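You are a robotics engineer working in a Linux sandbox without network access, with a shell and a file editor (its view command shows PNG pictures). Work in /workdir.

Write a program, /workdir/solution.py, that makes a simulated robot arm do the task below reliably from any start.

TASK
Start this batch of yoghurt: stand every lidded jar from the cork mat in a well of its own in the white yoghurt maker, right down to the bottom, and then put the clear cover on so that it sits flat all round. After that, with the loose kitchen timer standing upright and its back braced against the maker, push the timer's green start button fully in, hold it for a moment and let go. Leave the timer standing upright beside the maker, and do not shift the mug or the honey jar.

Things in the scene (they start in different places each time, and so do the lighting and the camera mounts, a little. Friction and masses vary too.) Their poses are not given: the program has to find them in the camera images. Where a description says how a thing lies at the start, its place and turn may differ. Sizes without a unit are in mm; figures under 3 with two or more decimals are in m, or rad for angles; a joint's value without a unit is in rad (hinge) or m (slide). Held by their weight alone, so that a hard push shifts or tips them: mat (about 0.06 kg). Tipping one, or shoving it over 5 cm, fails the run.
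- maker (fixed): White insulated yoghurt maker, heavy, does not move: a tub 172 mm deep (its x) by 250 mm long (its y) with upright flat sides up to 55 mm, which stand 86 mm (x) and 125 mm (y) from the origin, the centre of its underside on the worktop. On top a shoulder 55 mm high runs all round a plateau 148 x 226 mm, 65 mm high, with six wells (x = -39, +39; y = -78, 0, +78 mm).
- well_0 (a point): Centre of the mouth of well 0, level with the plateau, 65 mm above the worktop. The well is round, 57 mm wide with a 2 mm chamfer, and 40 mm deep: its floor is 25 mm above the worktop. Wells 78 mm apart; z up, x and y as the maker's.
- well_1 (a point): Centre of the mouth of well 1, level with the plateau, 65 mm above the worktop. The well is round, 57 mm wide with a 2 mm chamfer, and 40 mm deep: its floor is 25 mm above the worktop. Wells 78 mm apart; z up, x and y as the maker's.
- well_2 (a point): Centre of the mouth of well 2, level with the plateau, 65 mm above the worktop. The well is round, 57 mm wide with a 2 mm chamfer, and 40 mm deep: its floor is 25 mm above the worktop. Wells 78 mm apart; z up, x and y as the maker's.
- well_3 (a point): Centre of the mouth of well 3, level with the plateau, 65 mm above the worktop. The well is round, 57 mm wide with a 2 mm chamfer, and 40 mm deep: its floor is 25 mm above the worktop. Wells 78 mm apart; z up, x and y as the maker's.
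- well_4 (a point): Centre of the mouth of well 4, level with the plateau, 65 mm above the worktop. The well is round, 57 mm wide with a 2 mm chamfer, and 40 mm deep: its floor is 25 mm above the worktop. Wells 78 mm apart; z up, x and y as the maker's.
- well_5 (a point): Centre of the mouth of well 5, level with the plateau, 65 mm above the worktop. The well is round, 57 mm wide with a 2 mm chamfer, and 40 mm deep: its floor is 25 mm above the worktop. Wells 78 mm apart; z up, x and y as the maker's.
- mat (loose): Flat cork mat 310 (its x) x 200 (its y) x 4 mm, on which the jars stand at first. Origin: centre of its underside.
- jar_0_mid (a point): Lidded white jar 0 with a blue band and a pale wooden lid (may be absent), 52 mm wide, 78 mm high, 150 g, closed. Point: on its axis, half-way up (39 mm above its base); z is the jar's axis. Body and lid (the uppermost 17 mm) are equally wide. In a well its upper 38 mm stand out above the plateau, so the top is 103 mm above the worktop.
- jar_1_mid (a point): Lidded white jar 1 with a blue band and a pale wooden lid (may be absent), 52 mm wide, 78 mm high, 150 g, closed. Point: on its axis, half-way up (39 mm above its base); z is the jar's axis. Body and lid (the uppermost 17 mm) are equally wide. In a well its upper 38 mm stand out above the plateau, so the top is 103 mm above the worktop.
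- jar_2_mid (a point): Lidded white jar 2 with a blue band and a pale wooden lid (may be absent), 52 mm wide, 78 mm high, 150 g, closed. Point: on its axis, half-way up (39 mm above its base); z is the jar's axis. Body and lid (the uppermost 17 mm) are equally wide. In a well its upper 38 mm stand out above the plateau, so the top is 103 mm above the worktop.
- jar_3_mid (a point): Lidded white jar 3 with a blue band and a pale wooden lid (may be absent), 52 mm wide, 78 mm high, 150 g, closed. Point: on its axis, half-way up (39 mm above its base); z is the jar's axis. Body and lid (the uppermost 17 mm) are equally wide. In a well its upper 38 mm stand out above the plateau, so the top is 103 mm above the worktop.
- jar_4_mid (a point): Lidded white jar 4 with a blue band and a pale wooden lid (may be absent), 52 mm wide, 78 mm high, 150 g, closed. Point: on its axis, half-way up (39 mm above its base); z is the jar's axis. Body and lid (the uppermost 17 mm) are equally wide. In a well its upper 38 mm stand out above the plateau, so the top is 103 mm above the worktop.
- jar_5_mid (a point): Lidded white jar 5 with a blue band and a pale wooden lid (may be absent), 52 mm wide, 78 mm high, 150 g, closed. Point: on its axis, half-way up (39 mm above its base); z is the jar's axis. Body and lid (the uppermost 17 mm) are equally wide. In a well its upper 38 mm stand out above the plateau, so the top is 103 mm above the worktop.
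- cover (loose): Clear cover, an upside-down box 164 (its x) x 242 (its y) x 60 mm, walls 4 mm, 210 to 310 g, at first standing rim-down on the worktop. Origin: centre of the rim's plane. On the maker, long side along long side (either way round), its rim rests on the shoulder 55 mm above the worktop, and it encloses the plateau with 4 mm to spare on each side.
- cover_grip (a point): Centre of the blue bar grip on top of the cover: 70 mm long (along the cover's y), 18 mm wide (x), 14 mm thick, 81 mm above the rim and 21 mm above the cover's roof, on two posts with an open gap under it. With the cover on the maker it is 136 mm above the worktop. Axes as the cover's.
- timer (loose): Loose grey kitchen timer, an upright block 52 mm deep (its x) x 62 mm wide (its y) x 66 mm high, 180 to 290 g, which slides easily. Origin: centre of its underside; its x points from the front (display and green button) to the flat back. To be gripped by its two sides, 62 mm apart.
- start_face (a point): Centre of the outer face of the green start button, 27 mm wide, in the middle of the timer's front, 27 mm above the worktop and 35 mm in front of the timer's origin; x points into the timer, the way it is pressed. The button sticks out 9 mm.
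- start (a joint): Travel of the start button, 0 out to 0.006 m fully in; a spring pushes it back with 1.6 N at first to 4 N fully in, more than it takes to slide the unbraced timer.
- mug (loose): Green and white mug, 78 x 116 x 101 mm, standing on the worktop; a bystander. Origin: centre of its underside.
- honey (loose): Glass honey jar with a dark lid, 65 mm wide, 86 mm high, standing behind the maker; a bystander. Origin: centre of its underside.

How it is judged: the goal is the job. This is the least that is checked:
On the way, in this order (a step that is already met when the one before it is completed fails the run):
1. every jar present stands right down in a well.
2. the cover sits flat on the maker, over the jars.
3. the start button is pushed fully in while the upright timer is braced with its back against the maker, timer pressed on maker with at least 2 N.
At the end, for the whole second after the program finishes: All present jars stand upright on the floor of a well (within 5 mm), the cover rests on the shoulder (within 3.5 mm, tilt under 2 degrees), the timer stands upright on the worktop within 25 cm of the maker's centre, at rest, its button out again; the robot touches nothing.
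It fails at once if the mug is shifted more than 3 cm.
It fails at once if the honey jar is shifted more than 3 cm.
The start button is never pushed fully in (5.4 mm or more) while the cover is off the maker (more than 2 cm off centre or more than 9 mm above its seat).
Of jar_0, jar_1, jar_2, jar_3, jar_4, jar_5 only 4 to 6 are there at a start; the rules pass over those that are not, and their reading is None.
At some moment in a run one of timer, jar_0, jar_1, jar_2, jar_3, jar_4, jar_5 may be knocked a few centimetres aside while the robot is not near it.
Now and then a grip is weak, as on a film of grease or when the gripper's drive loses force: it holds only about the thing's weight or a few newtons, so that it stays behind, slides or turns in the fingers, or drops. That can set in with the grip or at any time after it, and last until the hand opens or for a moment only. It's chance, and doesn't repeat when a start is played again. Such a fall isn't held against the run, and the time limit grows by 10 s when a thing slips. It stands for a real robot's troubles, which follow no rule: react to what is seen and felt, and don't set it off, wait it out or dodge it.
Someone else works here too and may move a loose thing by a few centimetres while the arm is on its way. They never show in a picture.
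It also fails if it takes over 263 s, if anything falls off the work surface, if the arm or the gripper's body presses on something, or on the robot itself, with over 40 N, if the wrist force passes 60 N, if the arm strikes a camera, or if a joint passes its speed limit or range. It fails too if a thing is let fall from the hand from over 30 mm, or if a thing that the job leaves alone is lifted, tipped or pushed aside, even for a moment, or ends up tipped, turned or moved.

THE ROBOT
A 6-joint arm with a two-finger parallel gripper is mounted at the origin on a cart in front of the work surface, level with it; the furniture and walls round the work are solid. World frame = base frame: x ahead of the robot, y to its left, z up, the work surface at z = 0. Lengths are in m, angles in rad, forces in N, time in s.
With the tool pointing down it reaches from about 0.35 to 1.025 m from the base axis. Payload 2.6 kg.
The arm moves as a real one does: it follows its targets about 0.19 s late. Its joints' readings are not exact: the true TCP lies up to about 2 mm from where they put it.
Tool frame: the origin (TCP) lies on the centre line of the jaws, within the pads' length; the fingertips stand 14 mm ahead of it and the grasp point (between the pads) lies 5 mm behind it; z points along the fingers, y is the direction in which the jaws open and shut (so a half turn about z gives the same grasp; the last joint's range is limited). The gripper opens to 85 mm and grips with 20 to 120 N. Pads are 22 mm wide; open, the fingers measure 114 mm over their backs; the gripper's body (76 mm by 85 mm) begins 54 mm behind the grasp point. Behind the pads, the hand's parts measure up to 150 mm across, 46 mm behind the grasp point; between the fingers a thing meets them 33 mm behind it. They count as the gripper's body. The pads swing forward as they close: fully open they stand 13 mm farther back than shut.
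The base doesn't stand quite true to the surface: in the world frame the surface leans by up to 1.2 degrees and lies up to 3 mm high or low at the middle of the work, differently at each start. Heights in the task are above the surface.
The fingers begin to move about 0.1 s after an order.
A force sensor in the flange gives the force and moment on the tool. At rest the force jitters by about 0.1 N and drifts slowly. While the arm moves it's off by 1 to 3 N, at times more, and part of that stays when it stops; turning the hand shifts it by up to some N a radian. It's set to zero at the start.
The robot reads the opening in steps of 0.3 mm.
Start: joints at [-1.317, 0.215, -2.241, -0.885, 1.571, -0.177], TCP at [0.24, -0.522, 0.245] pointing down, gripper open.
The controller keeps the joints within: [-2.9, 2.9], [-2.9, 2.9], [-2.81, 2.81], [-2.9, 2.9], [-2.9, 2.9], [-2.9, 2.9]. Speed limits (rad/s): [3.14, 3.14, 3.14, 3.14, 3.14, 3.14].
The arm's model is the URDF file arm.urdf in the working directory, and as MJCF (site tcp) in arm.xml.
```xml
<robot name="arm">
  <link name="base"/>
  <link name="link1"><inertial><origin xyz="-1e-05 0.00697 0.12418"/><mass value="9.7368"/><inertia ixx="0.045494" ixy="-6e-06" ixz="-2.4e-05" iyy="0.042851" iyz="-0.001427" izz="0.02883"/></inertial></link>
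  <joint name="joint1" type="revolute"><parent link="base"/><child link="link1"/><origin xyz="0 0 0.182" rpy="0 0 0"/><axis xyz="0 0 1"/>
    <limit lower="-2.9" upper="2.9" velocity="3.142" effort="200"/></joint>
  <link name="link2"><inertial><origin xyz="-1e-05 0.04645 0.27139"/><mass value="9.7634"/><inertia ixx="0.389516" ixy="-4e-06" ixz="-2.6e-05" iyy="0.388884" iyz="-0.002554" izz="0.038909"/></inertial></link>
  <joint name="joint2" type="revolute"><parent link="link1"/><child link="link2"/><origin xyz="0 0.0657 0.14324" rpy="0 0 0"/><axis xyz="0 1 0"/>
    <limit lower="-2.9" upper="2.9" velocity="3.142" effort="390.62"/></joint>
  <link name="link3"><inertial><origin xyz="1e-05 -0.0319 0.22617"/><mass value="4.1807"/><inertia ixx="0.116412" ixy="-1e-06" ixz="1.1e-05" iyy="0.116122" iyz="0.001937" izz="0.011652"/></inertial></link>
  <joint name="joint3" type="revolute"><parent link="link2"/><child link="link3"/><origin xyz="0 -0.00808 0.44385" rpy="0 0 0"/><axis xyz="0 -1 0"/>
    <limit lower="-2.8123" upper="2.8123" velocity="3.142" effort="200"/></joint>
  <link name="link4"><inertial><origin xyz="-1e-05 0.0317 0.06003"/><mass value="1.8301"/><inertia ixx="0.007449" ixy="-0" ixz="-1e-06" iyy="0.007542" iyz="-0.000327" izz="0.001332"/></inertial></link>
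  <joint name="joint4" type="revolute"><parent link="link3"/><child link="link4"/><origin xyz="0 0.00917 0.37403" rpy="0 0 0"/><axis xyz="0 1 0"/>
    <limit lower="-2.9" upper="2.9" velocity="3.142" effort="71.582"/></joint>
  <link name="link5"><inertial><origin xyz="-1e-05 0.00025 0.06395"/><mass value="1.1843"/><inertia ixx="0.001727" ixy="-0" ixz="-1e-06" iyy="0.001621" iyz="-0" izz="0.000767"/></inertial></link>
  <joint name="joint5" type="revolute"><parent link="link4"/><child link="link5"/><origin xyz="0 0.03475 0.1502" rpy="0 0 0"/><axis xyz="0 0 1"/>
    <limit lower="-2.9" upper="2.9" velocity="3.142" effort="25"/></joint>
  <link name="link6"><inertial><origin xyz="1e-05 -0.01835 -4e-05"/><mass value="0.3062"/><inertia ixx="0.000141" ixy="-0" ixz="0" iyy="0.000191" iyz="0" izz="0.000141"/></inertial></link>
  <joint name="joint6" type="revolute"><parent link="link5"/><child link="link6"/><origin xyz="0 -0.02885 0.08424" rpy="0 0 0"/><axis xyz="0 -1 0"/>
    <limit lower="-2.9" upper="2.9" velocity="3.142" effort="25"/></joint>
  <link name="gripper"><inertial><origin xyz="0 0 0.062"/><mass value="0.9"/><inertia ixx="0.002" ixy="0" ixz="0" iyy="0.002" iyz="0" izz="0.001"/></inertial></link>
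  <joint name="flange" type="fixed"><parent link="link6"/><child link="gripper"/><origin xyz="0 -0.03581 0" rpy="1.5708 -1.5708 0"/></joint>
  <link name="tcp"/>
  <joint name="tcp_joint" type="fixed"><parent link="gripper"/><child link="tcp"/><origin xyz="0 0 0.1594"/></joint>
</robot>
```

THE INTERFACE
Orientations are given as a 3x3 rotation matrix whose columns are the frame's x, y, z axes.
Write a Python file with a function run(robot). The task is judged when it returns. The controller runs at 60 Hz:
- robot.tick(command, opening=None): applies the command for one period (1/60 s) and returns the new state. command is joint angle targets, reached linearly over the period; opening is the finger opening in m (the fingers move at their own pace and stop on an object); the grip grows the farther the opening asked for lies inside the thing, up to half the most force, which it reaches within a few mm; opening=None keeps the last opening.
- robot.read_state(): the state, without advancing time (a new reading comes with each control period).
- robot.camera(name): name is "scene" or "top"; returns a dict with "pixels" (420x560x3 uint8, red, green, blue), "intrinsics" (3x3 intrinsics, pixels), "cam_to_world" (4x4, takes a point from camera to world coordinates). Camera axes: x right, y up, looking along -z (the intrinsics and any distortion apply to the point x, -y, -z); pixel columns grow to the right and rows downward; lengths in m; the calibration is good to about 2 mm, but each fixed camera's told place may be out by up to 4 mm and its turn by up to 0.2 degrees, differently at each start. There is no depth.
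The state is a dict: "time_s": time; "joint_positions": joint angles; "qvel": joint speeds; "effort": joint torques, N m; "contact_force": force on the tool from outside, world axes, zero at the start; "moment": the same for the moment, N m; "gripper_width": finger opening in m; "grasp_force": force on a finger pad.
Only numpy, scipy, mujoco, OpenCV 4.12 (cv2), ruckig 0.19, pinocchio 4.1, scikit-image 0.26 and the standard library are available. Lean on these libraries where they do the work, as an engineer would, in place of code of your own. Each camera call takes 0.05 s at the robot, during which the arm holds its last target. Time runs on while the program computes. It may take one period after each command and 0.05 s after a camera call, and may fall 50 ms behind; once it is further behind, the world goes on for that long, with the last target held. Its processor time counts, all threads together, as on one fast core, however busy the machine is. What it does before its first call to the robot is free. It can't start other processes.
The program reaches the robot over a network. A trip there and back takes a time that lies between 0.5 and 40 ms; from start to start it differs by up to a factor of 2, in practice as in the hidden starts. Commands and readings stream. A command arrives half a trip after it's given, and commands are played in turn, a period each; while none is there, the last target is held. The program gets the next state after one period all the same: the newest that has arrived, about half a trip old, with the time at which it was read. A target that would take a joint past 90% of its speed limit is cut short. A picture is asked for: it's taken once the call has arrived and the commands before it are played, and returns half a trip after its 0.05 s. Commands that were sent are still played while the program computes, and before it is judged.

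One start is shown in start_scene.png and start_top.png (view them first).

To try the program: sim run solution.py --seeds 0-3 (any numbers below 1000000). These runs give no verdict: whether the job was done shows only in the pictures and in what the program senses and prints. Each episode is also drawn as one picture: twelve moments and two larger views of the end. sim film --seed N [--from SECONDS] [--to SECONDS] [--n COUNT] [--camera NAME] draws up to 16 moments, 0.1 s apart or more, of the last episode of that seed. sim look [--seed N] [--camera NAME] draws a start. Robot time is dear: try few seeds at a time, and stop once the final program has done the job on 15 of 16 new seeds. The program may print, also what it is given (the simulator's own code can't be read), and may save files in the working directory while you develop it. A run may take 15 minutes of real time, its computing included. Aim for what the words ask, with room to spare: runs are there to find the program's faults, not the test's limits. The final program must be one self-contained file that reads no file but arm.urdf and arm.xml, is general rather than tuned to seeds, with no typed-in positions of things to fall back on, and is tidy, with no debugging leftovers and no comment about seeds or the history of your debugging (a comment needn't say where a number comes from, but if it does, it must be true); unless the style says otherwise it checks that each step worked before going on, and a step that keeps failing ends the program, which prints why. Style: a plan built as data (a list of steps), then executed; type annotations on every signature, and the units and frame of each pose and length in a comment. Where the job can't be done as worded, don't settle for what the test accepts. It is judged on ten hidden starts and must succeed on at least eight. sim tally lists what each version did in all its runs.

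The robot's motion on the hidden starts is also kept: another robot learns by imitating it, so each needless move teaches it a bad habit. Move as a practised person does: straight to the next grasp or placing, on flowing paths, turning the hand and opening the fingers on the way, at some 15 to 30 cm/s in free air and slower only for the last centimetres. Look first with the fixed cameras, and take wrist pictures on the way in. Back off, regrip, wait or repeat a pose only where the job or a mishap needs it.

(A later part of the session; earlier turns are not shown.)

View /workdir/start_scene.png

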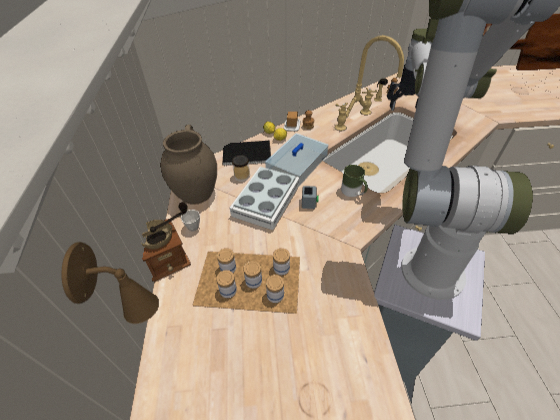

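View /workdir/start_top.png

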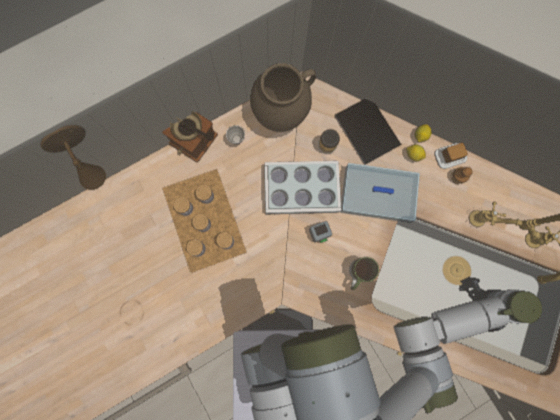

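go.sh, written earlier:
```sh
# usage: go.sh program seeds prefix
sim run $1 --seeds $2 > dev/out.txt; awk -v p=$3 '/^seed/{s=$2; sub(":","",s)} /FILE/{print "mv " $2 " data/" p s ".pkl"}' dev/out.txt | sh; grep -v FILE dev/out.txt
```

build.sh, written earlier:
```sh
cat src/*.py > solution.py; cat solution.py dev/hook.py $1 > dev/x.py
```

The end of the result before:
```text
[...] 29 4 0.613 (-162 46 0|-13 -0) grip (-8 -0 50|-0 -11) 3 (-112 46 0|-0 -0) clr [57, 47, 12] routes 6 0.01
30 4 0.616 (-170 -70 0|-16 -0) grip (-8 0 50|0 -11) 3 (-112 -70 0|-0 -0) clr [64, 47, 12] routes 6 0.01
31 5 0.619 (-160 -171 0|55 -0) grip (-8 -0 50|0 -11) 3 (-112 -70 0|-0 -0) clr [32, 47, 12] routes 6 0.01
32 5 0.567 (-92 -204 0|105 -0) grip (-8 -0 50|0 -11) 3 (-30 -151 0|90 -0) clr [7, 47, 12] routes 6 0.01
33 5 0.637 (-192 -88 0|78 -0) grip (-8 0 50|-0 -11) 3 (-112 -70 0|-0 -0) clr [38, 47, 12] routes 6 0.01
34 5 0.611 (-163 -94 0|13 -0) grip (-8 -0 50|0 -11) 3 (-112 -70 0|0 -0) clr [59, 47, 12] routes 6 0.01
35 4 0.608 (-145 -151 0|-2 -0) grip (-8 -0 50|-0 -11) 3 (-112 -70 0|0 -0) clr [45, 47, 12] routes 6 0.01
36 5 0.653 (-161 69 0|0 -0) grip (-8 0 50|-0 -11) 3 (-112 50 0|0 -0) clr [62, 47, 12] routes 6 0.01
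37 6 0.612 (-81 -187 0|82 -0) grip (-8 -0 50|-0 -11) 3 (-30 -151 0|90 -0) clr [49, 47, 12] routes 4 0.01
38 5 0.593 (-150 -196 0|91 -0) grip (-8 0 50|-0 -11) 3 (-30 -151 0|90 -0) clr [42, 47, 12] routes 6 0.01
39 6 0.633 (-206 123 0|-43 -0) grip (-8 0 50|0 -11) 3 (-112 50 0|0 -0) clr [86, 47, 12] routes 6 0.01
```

```bash
cd /workdir; python - <<'E'
import sys; sys.path.insert(0,'dev'); from sub import sub
sub('src/2_vision.py',("def find_timer(","def find_button("),'''def panel_like(view: View, centres: Array, yaw: float) -> Array:
    """How much the picture shows an even dark panel in a grey frame round each point (m, worktop frame)."""
    panel = grid((0, 0), (0.0105, 0.015), 0.007, 0.0).reshape(-1, 3)
    frame = np.vstack([edge.points for edge in rectangle(np.zeros(3), (0.0185, 0.024), 4, grey, 0)])
    inside, around = (view.colour(centres[:, None] + outer(pose_at((0, 0, 0), yaw), points)) for points in (panel, frame))
    framed = np.clip((lightness(around) - lightness(inside).mean(1, keepdims=True)) / 0.25, -1, 1)
    wooden = np.clip((warmth(around) - np.median(warmth(around), 1, keepdims=True) - 0.08) / 0.1, 0, 1)
    return (framed - wooden).mean(1) - 1.5 * lightness(inside).std(1)


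def fit_timer(view: View, start: Array) -> tuple[Array, float]:
    """Pose and support of the timer near a pose; the support is zero if its top does not look right."""
    pose, support = fit([view], start, timer_model, SLIDE_AND_TURN, (2, 1.5, 1.5))
    return pose, support * float(panel_like(view, outer(pose, [PANEL_CENTRE]), pose[3])[0] > 0.35)


def find_timer(view: View, near: Array, half: float) -> tuple[Array, float]:
    """Pose and support of the upright timer within half (m) of a pose, which also settles
    which way it faces if the button cannot be seen."""
    centres = grid(near, (half, half), 0.003, PANEL_CENTRE[2])
    ring = lightness(view.colour(centres[:, :, None] + 0.026 * heading(np.arange(8) * np.pi / 4)))
    centres = centres[np.median(ring, 2) - lightness(view.colour(centres)) > 0.12]
    if not len(centres):
        return near, 0.0
    yaws = np.radians(np.arange(0, 180, 15))
    scores, best = np.array([panel_like(view, centres, yaw) for yaw in yaws]), (near, 0.0)
    for _, index in zip(range(3), peaks_of(centres, scores.max(0), 0.2, 0.012)):
        best = fit_timer(view, compose(pose_at(centres[index], yaws[scores[:, index].argmax()]), pose_at(-PANEL_CENTRE)))
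        if best[1] > 0.75:
            break
    about = compose(best[0], pose_at((2 * PANEL_CENTRE[0], 0, 0), np.pi))
    return max(best[0], about, key=lambda pose: button_seen(view, pose) + 0.01 * np.cos(pose[3] - near[3])), best[1]


''')
sub('src/4_job.py',"fit([view], self.timer, timer_model, SLIDE_AND_TURN, (2, 1.5))","fit_timer(view, self.timer)")
E
sh dev/build.sh; cat > dev/t14.py <<'E'
exec(open('dev/lib.py').read())
rng=np.random.default_rng(0); Q=[];TT=[]
def test(name,K,v):
    ref=K.timer.copy(); p,q=fit_timer(v,ref); Q.append((q,panel_like(v,outer(p,[PANEL_CENTRE]),p[3])[0]))
    if Q[-1][0]<.85 or Q[-1][1]<.5: print(name,'weak',np.round(Q[-1],2))
    for k in range(8):
        K.timer[:]=ref; r=rng.uniform(.008,.05); K.timer[:3]+=r*heading(rng.uniform(0,7)); K.timer[3]+=rng.uniform(-.6,.6)
        t=time.time(); ok=K.track_timer(v); TT.append(time.time()-t)
        if not ok or apart(K.timer,ref)>.004 or abs(wrap(K.timer[3]-ref[3]))>.12: print(name,ok,round(r,3),(K.timer-ref)[[0,1,3]])
    K.timer[:]=ref
for s in range(40):
    d=pickle.load(open(f'data/s{s}.pkl','rb')); K=Kitchen(Fake(d))
    if s==27: print(K.timer)
    for n in ('top','scene'): test(f'{s}{n}',K,View(K.cameras[n],d[n+'2']['pixels'].astype(np.float32)))
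for f,t in (('r3',55.0),('r4',55.9),('r4',58.0),('r1',55.9),('r2',58.5)):
    K,L,S,R=load(f); test(f+str(t),K,view(K,[s for s in S if abs(s[0]-t)<.1 and s[1]=='scene'][0]))
print(np.percentile(Q,[0,10,50],axis=0),np.max(TT),np.mean(TT))
E
OMP_NUM_THREADS=1 python dev/t14.py | tail -40
```

```text
0scene True 0.028 [ 0.003 -0.002  0.437]
10scene True 0.014 [ 0.001  0.002 -0.275]
13top True 0.023 [0.006 0.001 0.122]
13top True 0.019 [ 0.003  0.002 -0.288]
13scene True 0.024 [-0.     0.001 -0.175]
17top False 0.016 [ 0.01  -0.012 -0.582]
22top True 0.019 [ 0.     0.002 -0.24 ]
22scene True 0.02 [ 0.001  0.001 -0.272]
[ 0.406 -0.126  0.     1.79  -0.     0.   ]
31scene True 0.036 [ 0.002 -0.002 -0.152]
32scene True 0.04 [-0.001  0.007 -3.153]
34scene True 0.023 [ 0.002  0.002 -0.184]
35top True 0.021 [ 0.005  0.001 -0.307]
38scene False 0.022 [0.021 0.007 0.126]
39scene True 0.017 [ 0.    -0.001  0.149]
r355.0 weak [0.   0.34]
r355.0 True 0.009 [-0.009  0.055  3.174]
r355.0 False 0.027 [-0.021 -0.017 -0.253]
r355.0 True 0.017 [-0.009  0.055  3.174]
r355.0 False 0.049 [0.031 0.038 0.432]
r355.0 False 0.038 [ 0.02  -0.033 -0.135]
r355.0 False 0.01 [ 0.001 -0.01   0.555]
r355.0 False 0.036 [-0.002  0.036  0.044]
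r355.0 False 0.013 [ 0.004 -0.012  0.207]
r258.5 True 0.012 [-0.     0.    -0.176]
[[0.    0.343]
 [1.    0.637]
 [1.    0.847]] 0.03641319274902344 0.017310246299294865
```

```bash
cd /workdir; python - <<'E'
import sys; sys.path.insert(0,'dev'); from sub import sub
sub('src/2_vision.py',("def fit_timer(","def find_timer("),"",
"""        best = fit_timer(view, compose(pose_at(centres[index], yaws[scores[:, index].argmax()]), pose_at(-PANEL_CENTRE)))
        if best[1] > 0.75:
            break
""","""        start = compose(pose_at(centres[index], yaws[scores[:, index].argmax()]), pose_at(-PANEL_CENTRE))
        pose, support = fit([view], start, timer_model, SLIDE_AND_TURN, (2, 1.5, 1.5))
        if support > 0.75 and panel_like(view, outer(pose, [PANEL_CENTRE]), pose[3])[0] > 0.3:
            best = pose, support
            break
""","0.01 * np.cos(pose[3]","0.03 * np.cos(pose[3]")
sub('src/4_job.py',("        found, support = fit_timer(view","    def survey_jars"),'''        found, support = fit([view], self.timer, timer_model, SLIDE_AND_TURN, (2, 1.5, 1.5))
        if support > 0.8 and apart(found, self.timer) < 0.003 and abs(found[3] - self.timer[3]) < 0.06:
            return True
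        found, support = find_timer(view, self.timer, 0.07)
        if support:
            self.timer[:] = found
        return support > 0

''')
sub('dev/t14.py',"p,q=fit_timer(v,ref)","p,q=fit([v],ref,timer_model,SLIDE_AND_TURN,(2,1.5,1.5))")
E
sh dev/build.sh; OMP_NUM_THREADS=1 python dev/t14.py | tail -30; time sh dev/go.sh dev/x.py 3,7,18,20 r
```

```text
[ 0.406 -0.126  0.     1.79  -0.     0.   ]
30scene True 0.02 [ 0.06  -0.009 -1.25 ]
30scene True 0.024 [ 0.06  -0.009 -1.25 ]
r355.0 weak [1.   0.34]
[[0.85  0.343]
 [1.    0.637]
 [1.    0.847]] 0.033824920654296875 0.021012387205572688
seed 3: ran (59.54 s, 0.28 s of it while the program computed)
  peaks (forces smoothed over 0.04 s; joint_speed as a share of its limit): {'wrist_N': 16.18, 'joint_speed': 0.41}; upsets: ['cover was moved 25 mm at 1.7 s', 'jar_4 knocked at 34.6 s']
  printed:
    0.0 jars 4 tilt [-0.8  0.1] maker [603.4 -29.5]
    9.1 e2.7@-13 seat True [ 0.3 -0.2  1.3] 
    17.1 e0.4@-13 seat True [-0.5 -0.  -0.6] 
    25.2 e0.2@-13 seat True [ 0.2 -0.1 -0.6] 
    33.0 e0.2@-13 seat False [ 0.1 -0.1  6.6] FALTERED
    33.2 load jar 4: the well's floor was not felt where it should be
    35.4   survey True [2, 4, 5, 3]
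    35.4   moved track_cover [ 582.4 -339.8] [-12.9  21.4] 0 deg hand dist 206
    36.5   unseen track_cover
    37.1   unseen track_cover
    45.9 seat True [ 0.8 -0.2  2.2] 
    46.1   timer (-160 62 0|-81 -0 0) grip (-4 0 50|-0 -20 0) 4 (-30 151 0|-90 -0 0)
    57.1 press True 0.006939412475313593 [ 8.4 10.7  9.4  8.8  8.8  8.6  8.8  8.7  8.6  8.8]
    58.1 The yoghurt maker is loaded, covered and started.
seed 7: ran (61.77 s, 0.36 s of it while the program computed)
  peaks (forces smoothed over 0.04 s; joint_speed as a share of its limit): {'wrist_N': 27.66, 'joint_speed': 0.45}; upsets: ['jar_1 knocked at 29.2 s']
  printed:
    0.0 jars 5 tilt [-0.3  0.8] maker [539.4  91.8]
    9.4 e1.7@-21 seat True [-0.4 -0.5 -0. ] 
    17.2 e-0.9@-6 seat True [-0.4 -0.5 -0.8] 
    24.7 e0.2@-6 seat True [-0.3 -0.5  0.2] 
    32.1 e-0.3@-6 seat True [-0.  -0.5  0.3] 
    39.5 e-0.2@-6 seat True [-0.3 -0.5 -1. ] 
    48.6 seat True [ 0.9 -0.1  0.5] 
    48.9   timer (-3 -211 0|129 -0 0) grip (-8 0 50|0 -11 0) 3 (-30 -151 0|90 -0 0)
    59.3 press True 0.0068227366685363645 [ 7.7 11.2 11.1 10.7 10.8 10.7 10.8 10.8 10.9 10.7]
    60.3 The yoghurt maker is loaded, covered and started.
seed 18: ran (56.47 s, 0.36 s of it while the program computed)
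  peaks (forces smoothed over 0.04 s; joint_speed as a share of its limit): {'wrist_N': 17.31, 'joint_speed': 0.45}; upsets: ['jar_2 knocked at 10.4 s', 'cover was moved 35 mm at 36.2 s']
  printed:
    0.0 jars 4 tilt [-0.8  0.3] maker [518.4  18.6]
    8.7 e-0.4@-54 seat False [-0.4 -0.2  3.8] FALTERED
    8.9 load jar 1: the well's floor was not felt where it should be
    11.1   survey True [2] (493 320 4|0 0 0) (545 382 4|0 0 0) (378 354 4|0 0 0)
    18.9 e-0.5@6 seat True [-1.2 -0.1  0.3] 
    26.7 e0.1@-9 seat True [-0.3 -0.2  1.4] 
    34.0 e0.1@-9 seat True [-1.  -0.2  0.1] 
    36.5   unseen track_cover
    37.2   moved track_cover [ 577.8 -341.7] [30.1 16.8] -1 deg hand dist 1
    43.6 seat True [ 0.9 -0.3 -1.4] 
    43.8   timer (-104 -217 0|83 -0 0) grip (-15 -0 55|0 -0 0) 3 (-30 -151 0|90 -0 0)
    54.1 press True 0.005120095409311295 [ 8.1 11.5 11.4 11.5 11.6 11.5 11.5 11.6 11.6 11.5]
    55.1 The yoghurt maker is loaded, covered and started.
seed 20: ran (56.41 s, 0.31 s of it while the program computed)
  peaks (forces smoothed over 0.04 s; joint_speed as a share of its limit): {'wrist_N': 21.87, 'joint_speed': 0.59}; upsets: ['cover was moved 26 mm at 36.7 s']
  printed:
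    0.0 jars 4 tilt [-0.5 -0.9] maker [617.5 -52.9]
    8.8 e3.5@-60 seat True [ 0.   0.2 -0.5] 
    16.4 e2.3@-30 seat True [ 0.3 -0.1  1.3] 
    24.1 e0.9@0 seat True [-0.5  0.2 -1.3] 
    28.4 load jar 4: the thing slipped from the hand
    35.1 e0.1@0 e-0.4@0 seat True [-0.2  0.   0.4] 
    37.4   moved track_cover [ 581.8 -352.3] [-21.4  14.3] 0 deg hand dist 58
    43.3 seat True [ 1.1 -0.1  1.1] 
    43.5   timer (-172 -19 0|10 -0 0) grip (-15 -0 55|0 -0 0) 3 (-112 -19 0|-0 -0 0)
    53.7 press True 0.007918603714519662 [10.3 17.3 17.4 17.2 13.1 10.3  9.   8.6  8.5  8.6]
    55.0 The yoghurt maker is loaded, covered and started.
seed 3 drawn, picture: /workdir/pics/film_54_3.png
seed 7 drawn, picture: /workdir/pics/film_54_7.png
seed 18 drawn, picture: /workdir/pics/film_54_18.png
seed 20 drawn, picture: /workdir/pics/film_54_20.png
4 run

real	1m22.069s
user	0m0.037s
sys	0m0.010s
```

```bash
cd /workdir; cat > dev/t15.py <<'E'
exec(open('dev/lib.py').read())
ims=[]
def crop(v,p,h,E):
    u=v.camera.project(outer(p,E[0].points[0]*UP)).astype(int)-h; k=450/(2*h); im=cv2.resize(v.image[u[1]:u[1]+2*h,u[0]:u[0]+2*h,::-1],(450,450),interpolation=0).astype(np.uint8)
    for e in E:
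        for w in (v.camera.project(outer(p,e.points))-u+.5)*k: cv2.circle(im,(int(w[0]),int(w[1])),1,(0,0,255),-1)
    ims.append(im)
for f,t in (('r3',36.5),('r3',37.1),('r18',36.5),('r18',37.2),('r20',37.4),('r7',41.6)):
    K,L,S,R=load(f); sh=min([s for s in S if s[1]=='scene'],key=lambda s:abs(s[0]-t)); v=view(K,sh); p,q=find_bar(v,K.cover,(.1,.1),0); print(f,t,q,(p-K.cover)[[0,1,3]]); crop(v,p,22,bar_model(0))
d=pickle.load(open(f'data/s30.pkl','rb')); K=Kitchen(Fake(d)); v=View(K.cameras['scene'],d['scene2']['pixels'].astype(np.float32))
for p in (K.timer,K.timer+[.06,-.009,0,-1.25,0,0]): crop(v,p,22,timer_model(0)); print(panel_like(v,outer(p,[PANEL_CENTRE]),p[3]))
cv2.imwrite('dev/z.png',np.vstack([np.hstack(ims[:4]),np.hstack(ims[4:])]))
E
python dev/t15.py
```

View /workdir/dev/z.png

View /workdir/pics/film_54_3.png

```text
r3 36.5 0.541146457195282 [-0.014  0.029  0.027]
r3 37.1 0.5400117039680481 [-0.014  0.029 -0.006]
r18 36.5 0.0 [ 0.     0.    -2.984]
r18 37.2 0.922775387763977 [ 0.03   0.017 -6.293]
r20 37.4 1.0 [-0.021  0.014  0.002]
r7 41.6 1.0 [ 0.    -0.001 -0.007]
[0.688]
[0.771]
```

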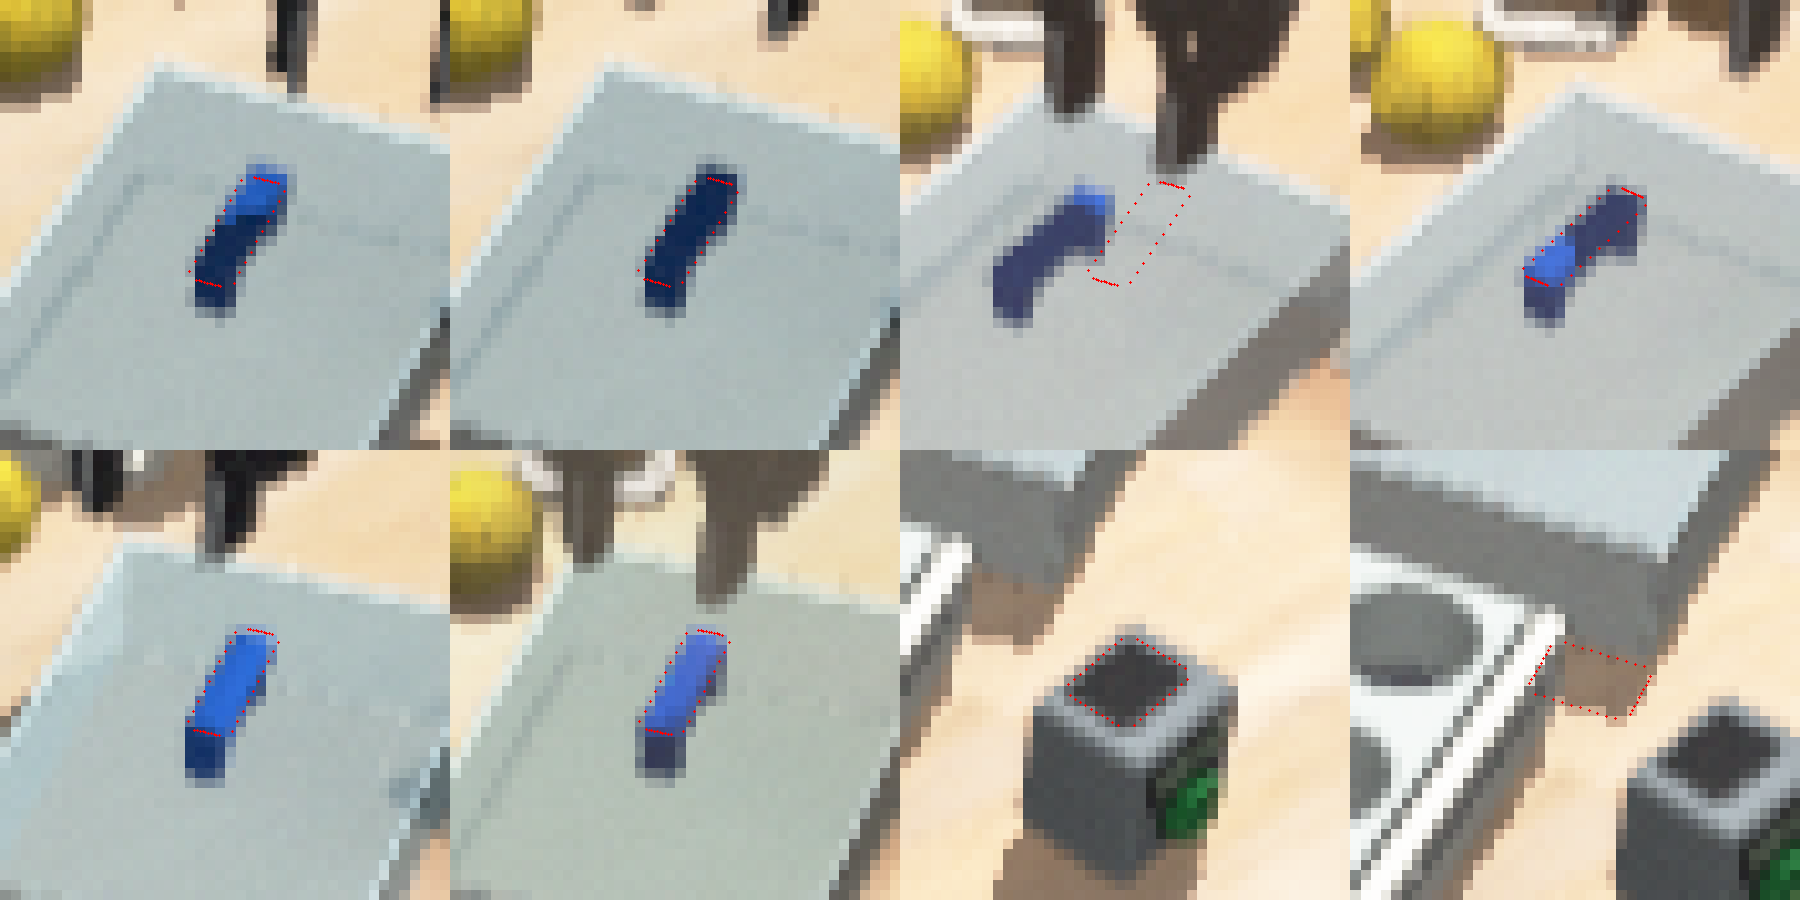

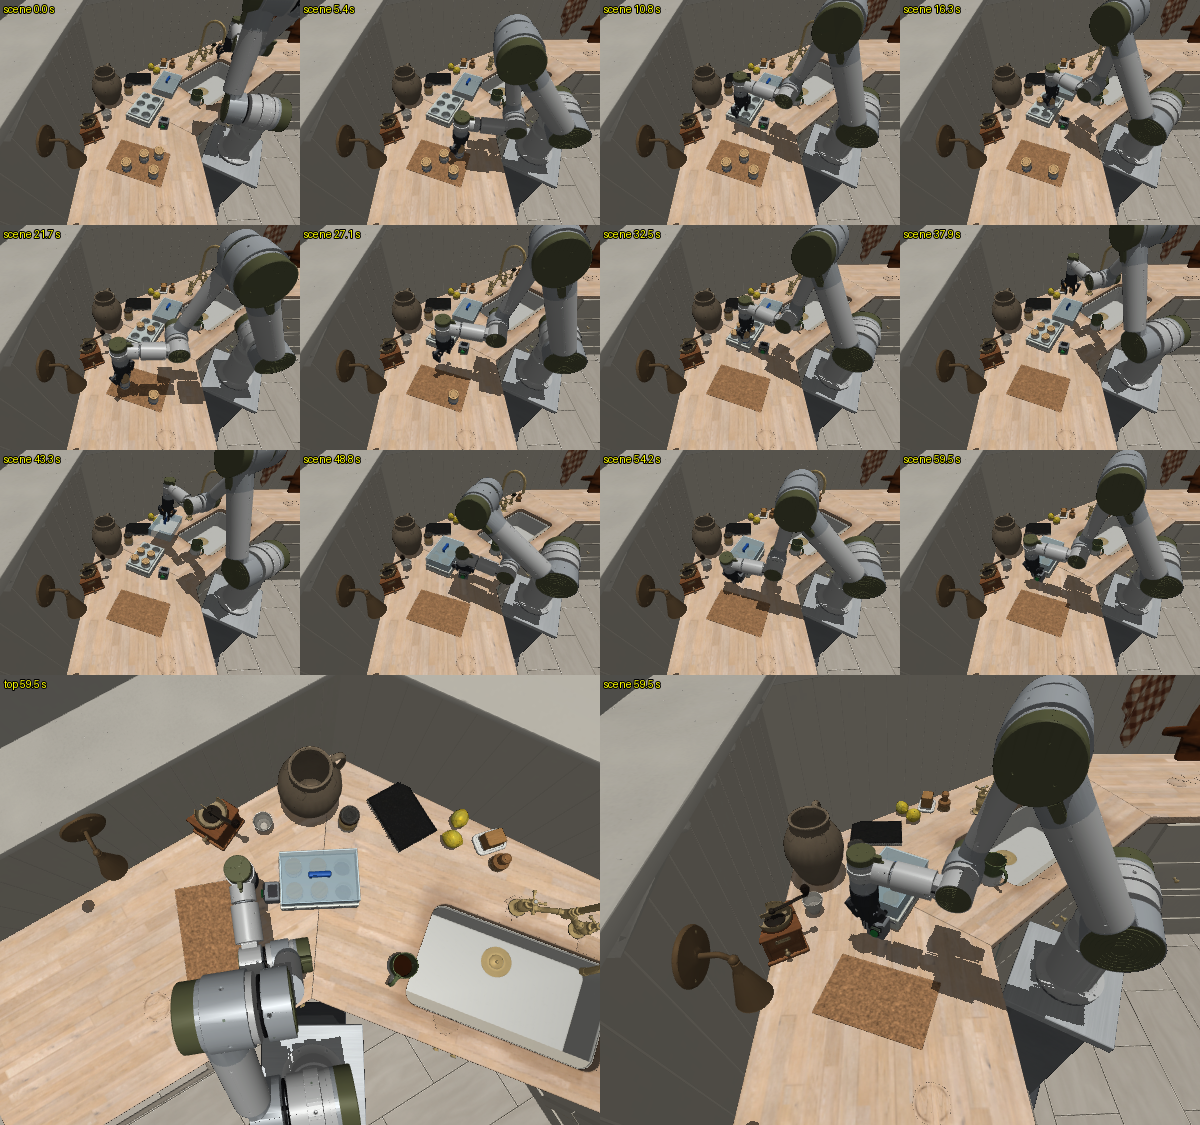

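```bash
cd /workdir; python - <<'E'
import sys; sys.path.insert(0,'dev'); from sub import sub
sub('src/1_head.py',"BAR_EDGE = 0.0858  # height of the bar's outline in pictures","GRIP_BOXES = np.array([[(0, 0, BAR_MIDDLE), (*BAR_HALF, 0.007)],  # centre and half sizes: the bar and its posts\n                       *([(0, side * 0.028, 0.067), (0.006, 0.005, 0.007)] for side in (-1, 1))])")
sub('src/2_vision.py',("def bar_model(","def timer_model("),'''def bar_model(eye: Array) -> list[Edge]:
    """The silhouette of the cover's blue grip and its posts."""
    points, along, across = [], [], []
    for (centre, half), run, signs in product(GRIP_BOXES, range(3), product((-1, 1), repeat=2)):
        faces = np.delete(np.eye(3), run, 0) * np.array(signs)[:, None]
        middle = centre + faces.sum(0) * half
        if np.prod(faces @ (eye - middle)) < 0:
            count = max(3, round(half[run] / 0.003))
            points += list(middle + np.outer(np.linspace(-1, 1, count) * (half[run] - 0.003), np.eye(3)[run]))
            along += [np.eye(3)[run]] * count
            across += [faces.sum(0) / np.sqrt(2)] * count
    points, along, across = map(np.array, (points, along, across))
    sights = eye - points
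    aside = np.cross(sights, along)
    aside *= np.sign((aside * across).sum(1, keepdims=True)) / np.linalg.norm(aside, axis=1, keepdims=True)
    walls = GRIP_BOXES[:, :1] + GRIP_BOXES[:, 1:] * [[-1], [1]]
    crossings = (walls - (points + 0.003 * aside)[:, None, None]) / (sights[:, None, None] + 1e-12)
    free = (crossings.min(2).max(2) > crossings.max(2).min(2)).all(1)
    return [Edge(points[free], along[free], aside[free], red, 35)]


''',("def redness(","def greenness("),"def red(rgb: Array) -> Array:\n    return rgb[..., 0]\n\n\n",
"z + BAR_EDGE)","z + BAR_MIDDLE)","(coolness(colours) > 0.45) & (redness(colours) < -50)","(coolness(colours) > 0.3) & (colours[..., 2] - colours[..., :2].max(2) > 18)",
"""    start = pose_at((*spots.mean(0), z), np.arctan2(short_axis[1], short_axis[0]))
    return fit([view], start, bar_model, SLIDE_AND_TURN)""","""    middle = view.camera.ray_to_height(view.camera.project(np.r_[spots.mean(0), z + BAR_MIDDLE]), z + BAR_MIDDLE - 0.002)
    start = pose_at((*middle[:2], z), np.arctan2(short_axis[1], short_axis[0]))
    return fit([view], start, bar_model, SLIDE_AND_TURN)""",
"(warmth(around) - np.median(warmth(around), 1, keepdims=True) - 0.08) / 0.1","(warmth(around) - 0.14) / 0.1")
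sub('src/4_job.py',"BAR_EDGE","BAR_MIDDLE")
E
sh dev/build.sh; cat > dev/t16.py <<'E'
exec(open('dev/lib.py').read())
V=[]
for s in range(40):
    d=pickle.load(open(f'data/s{s}.pkl','rb')); K=Kitchen(Fake(d)); V.append(([View(K.cameras[n],d[n+'2']['pixels'].astype(np.float32)) for n in ('top','scene')],K.cover.copy()))
def ev():
    R=[];D=[]
    for vs,c in V:
        ps=[fit([v],c,bar_model,SLIDE_AND_TURN,(2,1.5)) for v in vs]
        r=[edge_offsets(v,p[0],bar_model(inner(p[0],v.camera.eye)),1.5)[2] for v,p in zip(vs,ps)]
        R.append([np.sqrt(np.mean(x**2)) for x in r]+[x.mean() for x in r]+[p[1] for p in ps]); D.append((ps[0][0]-ps[1][0])[[0,1,3]]*[1e3,1e3,57])
    return np.mean(R,0),np.min(R,0)[4:],np.mean(D,0),np.std(D,0)
for py,hx,hy in ((.028,.006,.005),(.028,.006,.007),(.028,.007,.007),(.026,.006,.005),(.029,.007,.004),(.025,.007,.006)):
    GRIP_BOXES[1:,0,1]=-py,py; GRIP_BOXES[1:,1,:2]=hx,hy; print(py,hx,hy,*ev())
E
python dev/t16.py; OMP_NUM_THREADS=1 python dev/t14.py | tail;  python dev/t15.py
```

View /workdir/dev/z.png

```text
0.028 0.006 0.005 [ 0.589  0.474 -0.433 -0.285  0.832  0.918] [0.698 0.827] [0.15  0.067 0.343] [0.377 0.527 0.738]
0.028 0.006 0.007 [ 0.67   0.532 -0.519 -0.347  0.757  0.869] [0.569 0.673] [ 0.277 -0.608  1.015] [0.495 1.04  0.903]
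0.028 0.007 0.007 [ 0.699  0.53  -0.559 -0.4    0.7    0.865] [0.462 0.592] [-0.088  1.525  0.874] [0.548 1.014 1.084]
0.026 0.006 0.005 [ 0.574  0.474 -0.43  -0.28   0.823  0.932] [0.673 0.736] [-0.01   0.812  0.095] [0.4   0.771 1.007]
0.029 0.007 0.004 [ 0.594  0.476 -0.451 -0.311  0.806  0.896] [0.685 0.755] [0.295 0.052 0.42 ] [0.45  1.088 1.131]
0.025 0.007 0.006 [ 0.594  0.514 -0.45  -0.361  0.781  0.894] [0.577 0.592] [0.046 0.991 0.128] [0.498 0.981 1.133]
[ 0.406 -0.126  0.     1.791 -0.     0.   ]
r3 36.5 0.9038461446762085 [-0.013  0.023  0.003]
r3 37.1 0.9230769276618958 [-0.013  0.022  0.007]
r18 36.5 0.9615384340286255 [ 0.031  0.016 -0.008]
r18 37.2 0.9807692170143127 [ 0.031  0.016 -0.009]
r20 37.4 1.0 [-0.021  0.016 -0.001]
r7 41.6 0.9230769276618958 [-0.     0.    -0.008]
[0.858]
[0.4]
Traceback (most recent call last):
  File "/workdir/dev/t14.py", line 16, in <module>
    K,L,S,R=load(f); test(f+str(t),K,view(K,[s for s in S if abs(s[0]-t)<.1 and s[1]=='scene'][0]))
                                            ~~~~~~~~~~~~~~~~~~~~~~~~~~~~~~~~~~~~~~~~~~~~~~~~~~^^^
IndexError: list index out of range
```

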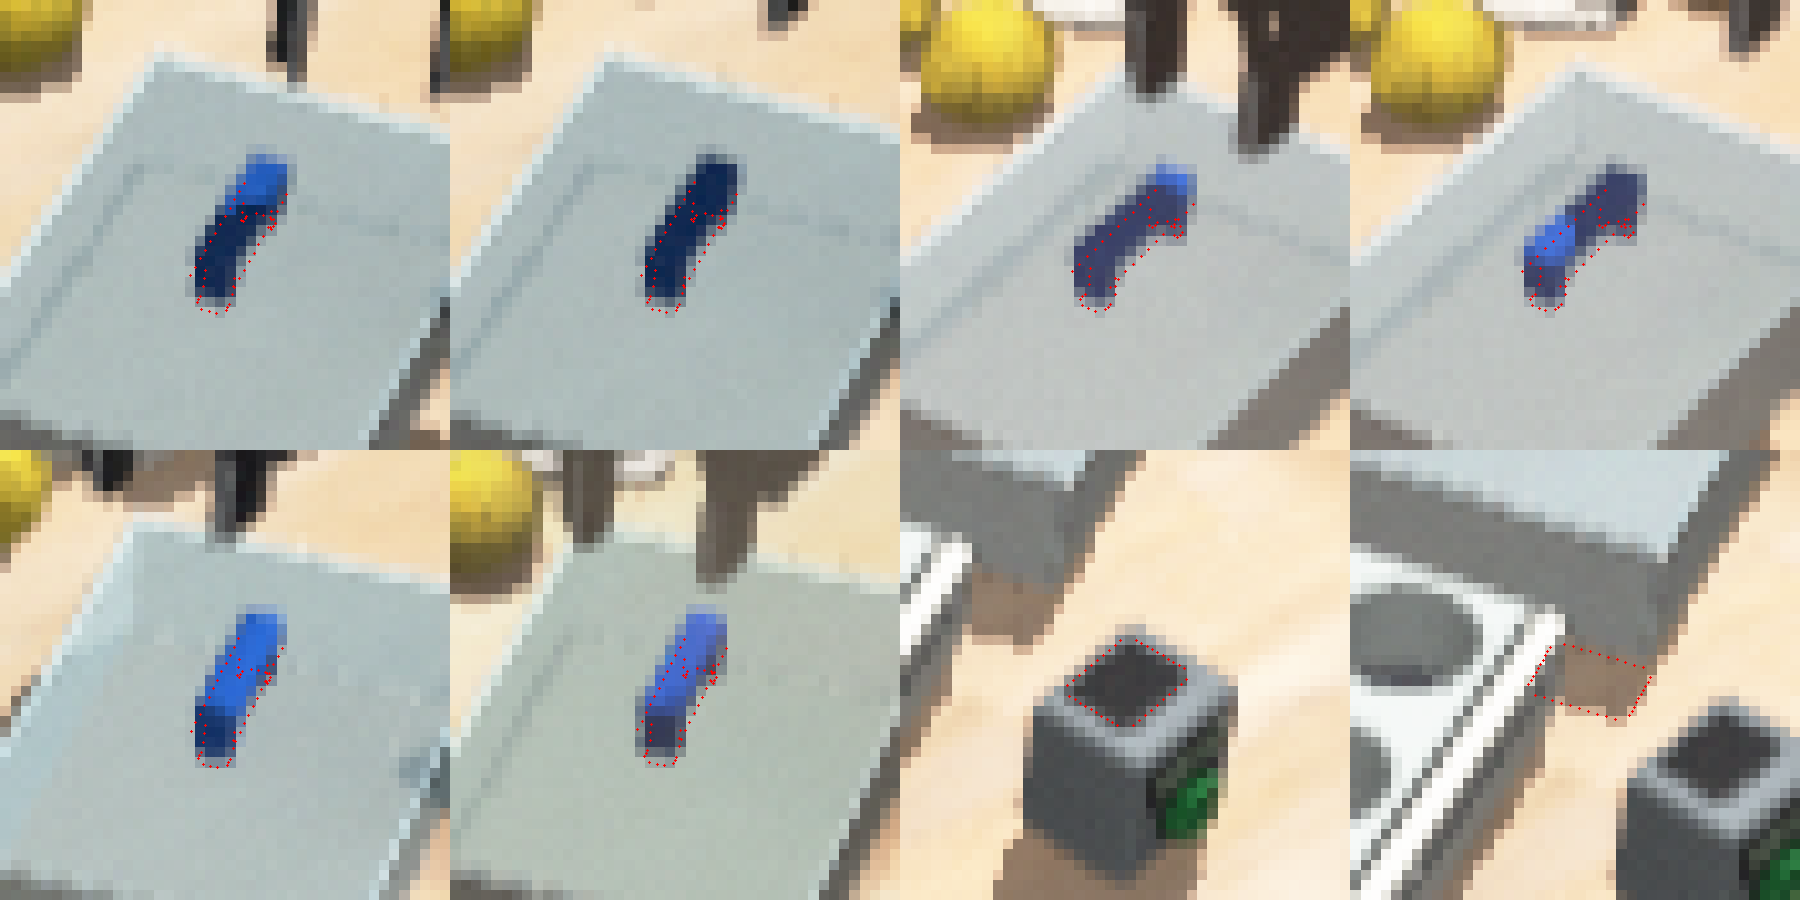

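```bash
cd /workdir; python - <<'E'
import sys; sys.path.insert(0,'dev'); from sub import sub
sub('src/1_head.py',("BAR_HALF, BAR_MIDDLE","TIMER_HALF,"),'''BAR_WIDTH, BAR_MIDDLE = 0.018, 0.081
GRIP_BOXES = np.array([[(0, 0, BAR_MIDDLE), (0.0078, 0.034, 0.006)],  # centres and half sizes in pictures
                       *([(0, side * 0.028, 0.068), (0.005, 0.004, 0.0075)] for side in (-1, 1))])
''')
sub('src/4_job.py',"2 * BAR_HALF[0]","BAR_WIDTH","support > 0.85","support > 0.8")
sub('dev/t16.py',("for py,hx,hy in","    GRIP_BOXES[1:,0,1]"),"for py,hx,hy in ((.028,.005,.004),(.027,.005,.004),(.028,.004,.003)):\n")
sub('dev/t10.py',"def align_cameras(c,s,sp): DATA.append((c,s,sp)); return ac(c,s,sp)","def align_cameras(c,s): DATA.append((c,s,np.full(len(s[0]),.0008))); return ac(c,s)","(1,2,3):","(1,2):")
E
sh dev/build.sh; python dev/t16.py;  OMP_NUM_THREADS=1 python dev/t10.py
cat > dev/drop.py <<'E'
# forced drops, to exercise the recovery code
import random
_t2=Arm.tick; DROP={'n':0,'armed':None,'left':0}
def tick2(s):
    K=COOK[0].kitchen
    if s.held is not None and abs(s.held-WIDTH)<.002 and DROP['n']<NDROP and not DROP['left']:
        if DROP['armed'] is None: DROP['armed']=random.uniform(*RANGE)
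        if apart(s.pose,K.maker)<DROP['armed'] and s.pose[2]>.125 and abs(s.pose[4])<.1 and NOW[0]>DROP.get('t',0)+GAP:
            DROP.update(n=DROP['n']+1,left=25,armed=None,t=NOW[0]); say('FORCED DROP',fmt(relative(K.maker,s.pose)))
    if DROP['left']:
        DROP['left']-=1; s.opening=WIDTH+.002 if DROP['left']>8 else WIDTH-.012
    _t2(s)
Arm.tick=tick2
E
(cat dev/drop.py; echo "WIDTH,NDROP,RANGE,GAP=.052,3,(.09,.26),16") > dev/d1.py; sh dev/build.sh dev/d1.py; time sh dev/go.sh dev/x.py 9,11 d
```

```text
0.028 0.005 0.004 [ 0.345  0.359 -0.064  0.04   0.963  0.978] [0.732 0.94 ] [-0.045  0.374  0.61 ] [0.29  0.367 0.675]
0.027 0.005 0.004 [ 0.331  0.361 -0.05   0.052  0.979  0.969] [0.767 0.902] [-0.106  0.803  0.505] [0.29  0.401 0.699]
0.028 0.004 0.003 [ 0.37   0.435 -0.029  0.121  0.963  0.916] [0.889 0.843] [0.027 0.361 0.736] [0.31  0.433 0.926]
[6, 5, 6, 4, 6, 4, 6, 5, 4, 4, 5, 4, 5, 4, 4, 4, 4, 5, 4, 6, 4, 5, 5, 6, 4, 4, 6, 5, 6, 4, 4, 5, 5, 5, 5, 4, 5, 6, 5, 6]
cost 480.13307565004555 628
417 ['jar_t'] [4.05] mean lift/pitch/roll -0.1266536371901322 [0.03 0.04] [0.53 0.61] s0 [0.21 0.76]
438 ['barz'] [1.16] mean lift/pitch/roll -0.1845315335198555 [-0.    0.14] [0.52 0.61] s0 [0.14 0.88]
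442 ['bar_s'] [0.85] mean lift/pitch/roll -0.19224737592788532 [0.01 0.14] [0.52 0.61] s0 [0.15 0.87]
447 ['jarz'] [1.1] mean lift/pitch/roll -0.2437573723242 [-0.04 -0.04] [0.53 0.61] s0 [0.1  0.71]
401 ['jar_t', 'mak_s'] [ 3.91 -0.47] mean lift/pitch/roll -0.04324175953121665 [-0.03  0.05] [0.52 0.6 ] s0 [0.13 0.78]
401 ['barz', 'jar_t'] [0.75 3.29] mean lift/pitch/roll -0.07219185815868237 [0.04 0.1 ] [0.52 0.61] s0 [0.19 0.82]
402 ['jar_t', 'bar_s'] [3.38 0.56] mean lift/pitch/roll -0.07155885898308088 [0.04 0.1 ] [0.52 0.61] s0 [0.19 0.82]
403 ['jarz', 'jar_t'] [0.76 3.52] mean lift/pitch/roll -0.09631869813676802 [ 0.01 -0.02] [0.52 0.61] s0 [0.16 0.71]
[1.02 0.18 0.43]
[0.29 0.42 0.2  0.3  0.31 0.36] [-0.2  -0.08  0.11  0.03 -0.13 -0.03] [0.31 0.35] [0.9 0.8 0.9 0.7 0.8 1.  0.6 0.6 0.5 0.6 0.8 0.5 0.9 0.4 0.6 1.  0.5 0.7 0.3 0.5 0.7 0.6 0.7 1.  1.3 0.7 0.7 0.4 0.5 0.4 0.7 0.8 0.9 0.8 0.7 0.8 0.5 0.7 0.8 0.9]
seed 9: ran (82.52 s, 0.69 s of it while the program computed)
  peaks (forces smoothed over 0.04 s; joint_speed as a share of its limit): {'wrist_N': 41.82, 'joint_speed': 0.59}; upsets: ['jar_5 knocked at 37.9 s', 'cover was moved 22 mm at 62.2 s']
  printed:
    0.0 jars 4 tilt [ 0.6 -0.2] maker [648.2 -38.8]
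    9.2 e-0.5@-54 seat True [ 0.6 -0.1  1.1] 
    16.0 FORCED DROP (-37 -0 127|-30 -0 0)
    16.5 load jar 2: the thing slipped from the hand
    17.0 load jar 2: the hand ran into something
    17.4 load jar 2: the hand ran into something
    19.6   survey True [2] (350 334 4|0 0 0) (494 386 4|0 0 0) (604 -49 30|51 13 0)
    24.8 load jar 2: the hand ran into something
    27.1   survey True [2, 3] (350 334 4|0 0 0) (494 386 4|0 0 0)
    33.1 FORCED DROP (-9 196 153|-0 -0 0)
    33.5 load jar 3: the thing slipped from the hand
    35.8   survey True [2, 3] (351 333 4|0 0 0) (645 135 23|93 86 0)
    44.1 load jar 3: a jar had fallen over and has been stood up
    49.1 FORCED DROP (32 96 153|-47 -0 0)
    49.6 load jar 3: the thing slipped from the hand
    51.9   survey True [4, 2, 3] (351 333 4|0 0 0)
    60.0 e-0.1@-24 e-0.6@6 e0.2@-54 e-0.5@-39 seat True [ 0.4 -0.1  0.9] 
    62.3   moved track_cover [ 582.6 -356. ] [-19.4 -10.3] -0 deg hand dist 55
    68.5 seat True [ 1.  -0.1 -1.6] 
    68.7   timer (-180 126 0|21 -0 0) grip (-8 0 50|0 -11 0) 3 (-112 50 0|0 -0 0)
    79.8 press True 0.0069939424559796355 [ 9.7 16.8 16.6 16.5 12.6 10.   8.7  8.4  8.6  8.6]
    81.1 The yoghurt maker is loaded, covered and started.
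seed 11: stopped at 26.26 s: the force at the wrist passed 60 N (26.26 s, 0.36 s of it while the program computed)
  peaks (forces smoothed over 0.04 s; joint_speed as a share of its limit): {'wrist_N': 73.63, 'joint_speed': 0.27}; upsets: ['jar_4 knocked at 23.3 s']
  printed:
    0.0 jars 4 tilt [-0.3 -0.4] maker [610.  -43.7]
    8.8 e5.3@-40 seat True [-0.1  0.2  0.4] 
    16.2 e-1.2@-25 seat True [0.1 0.1 0.5] 
    21.4 FORCED DROP (-4 160 148|-0 0 -0)
    21.9 load jar 3: the thing slipped from the hand
    24.1   survey True [2, 3] (490 325 4|0 0 0) (812 67 26|239 88 0)
    26.2 load jar 3: the hand ran into something
seed 9 drawn, picture: /workdir/pics/film_56_9.png
seed 11 drawn, picture: /workdir/pics/film_56_11.png
2 run

real	2m5.155s
user	0m0.035s
sys	0m0.017s
```

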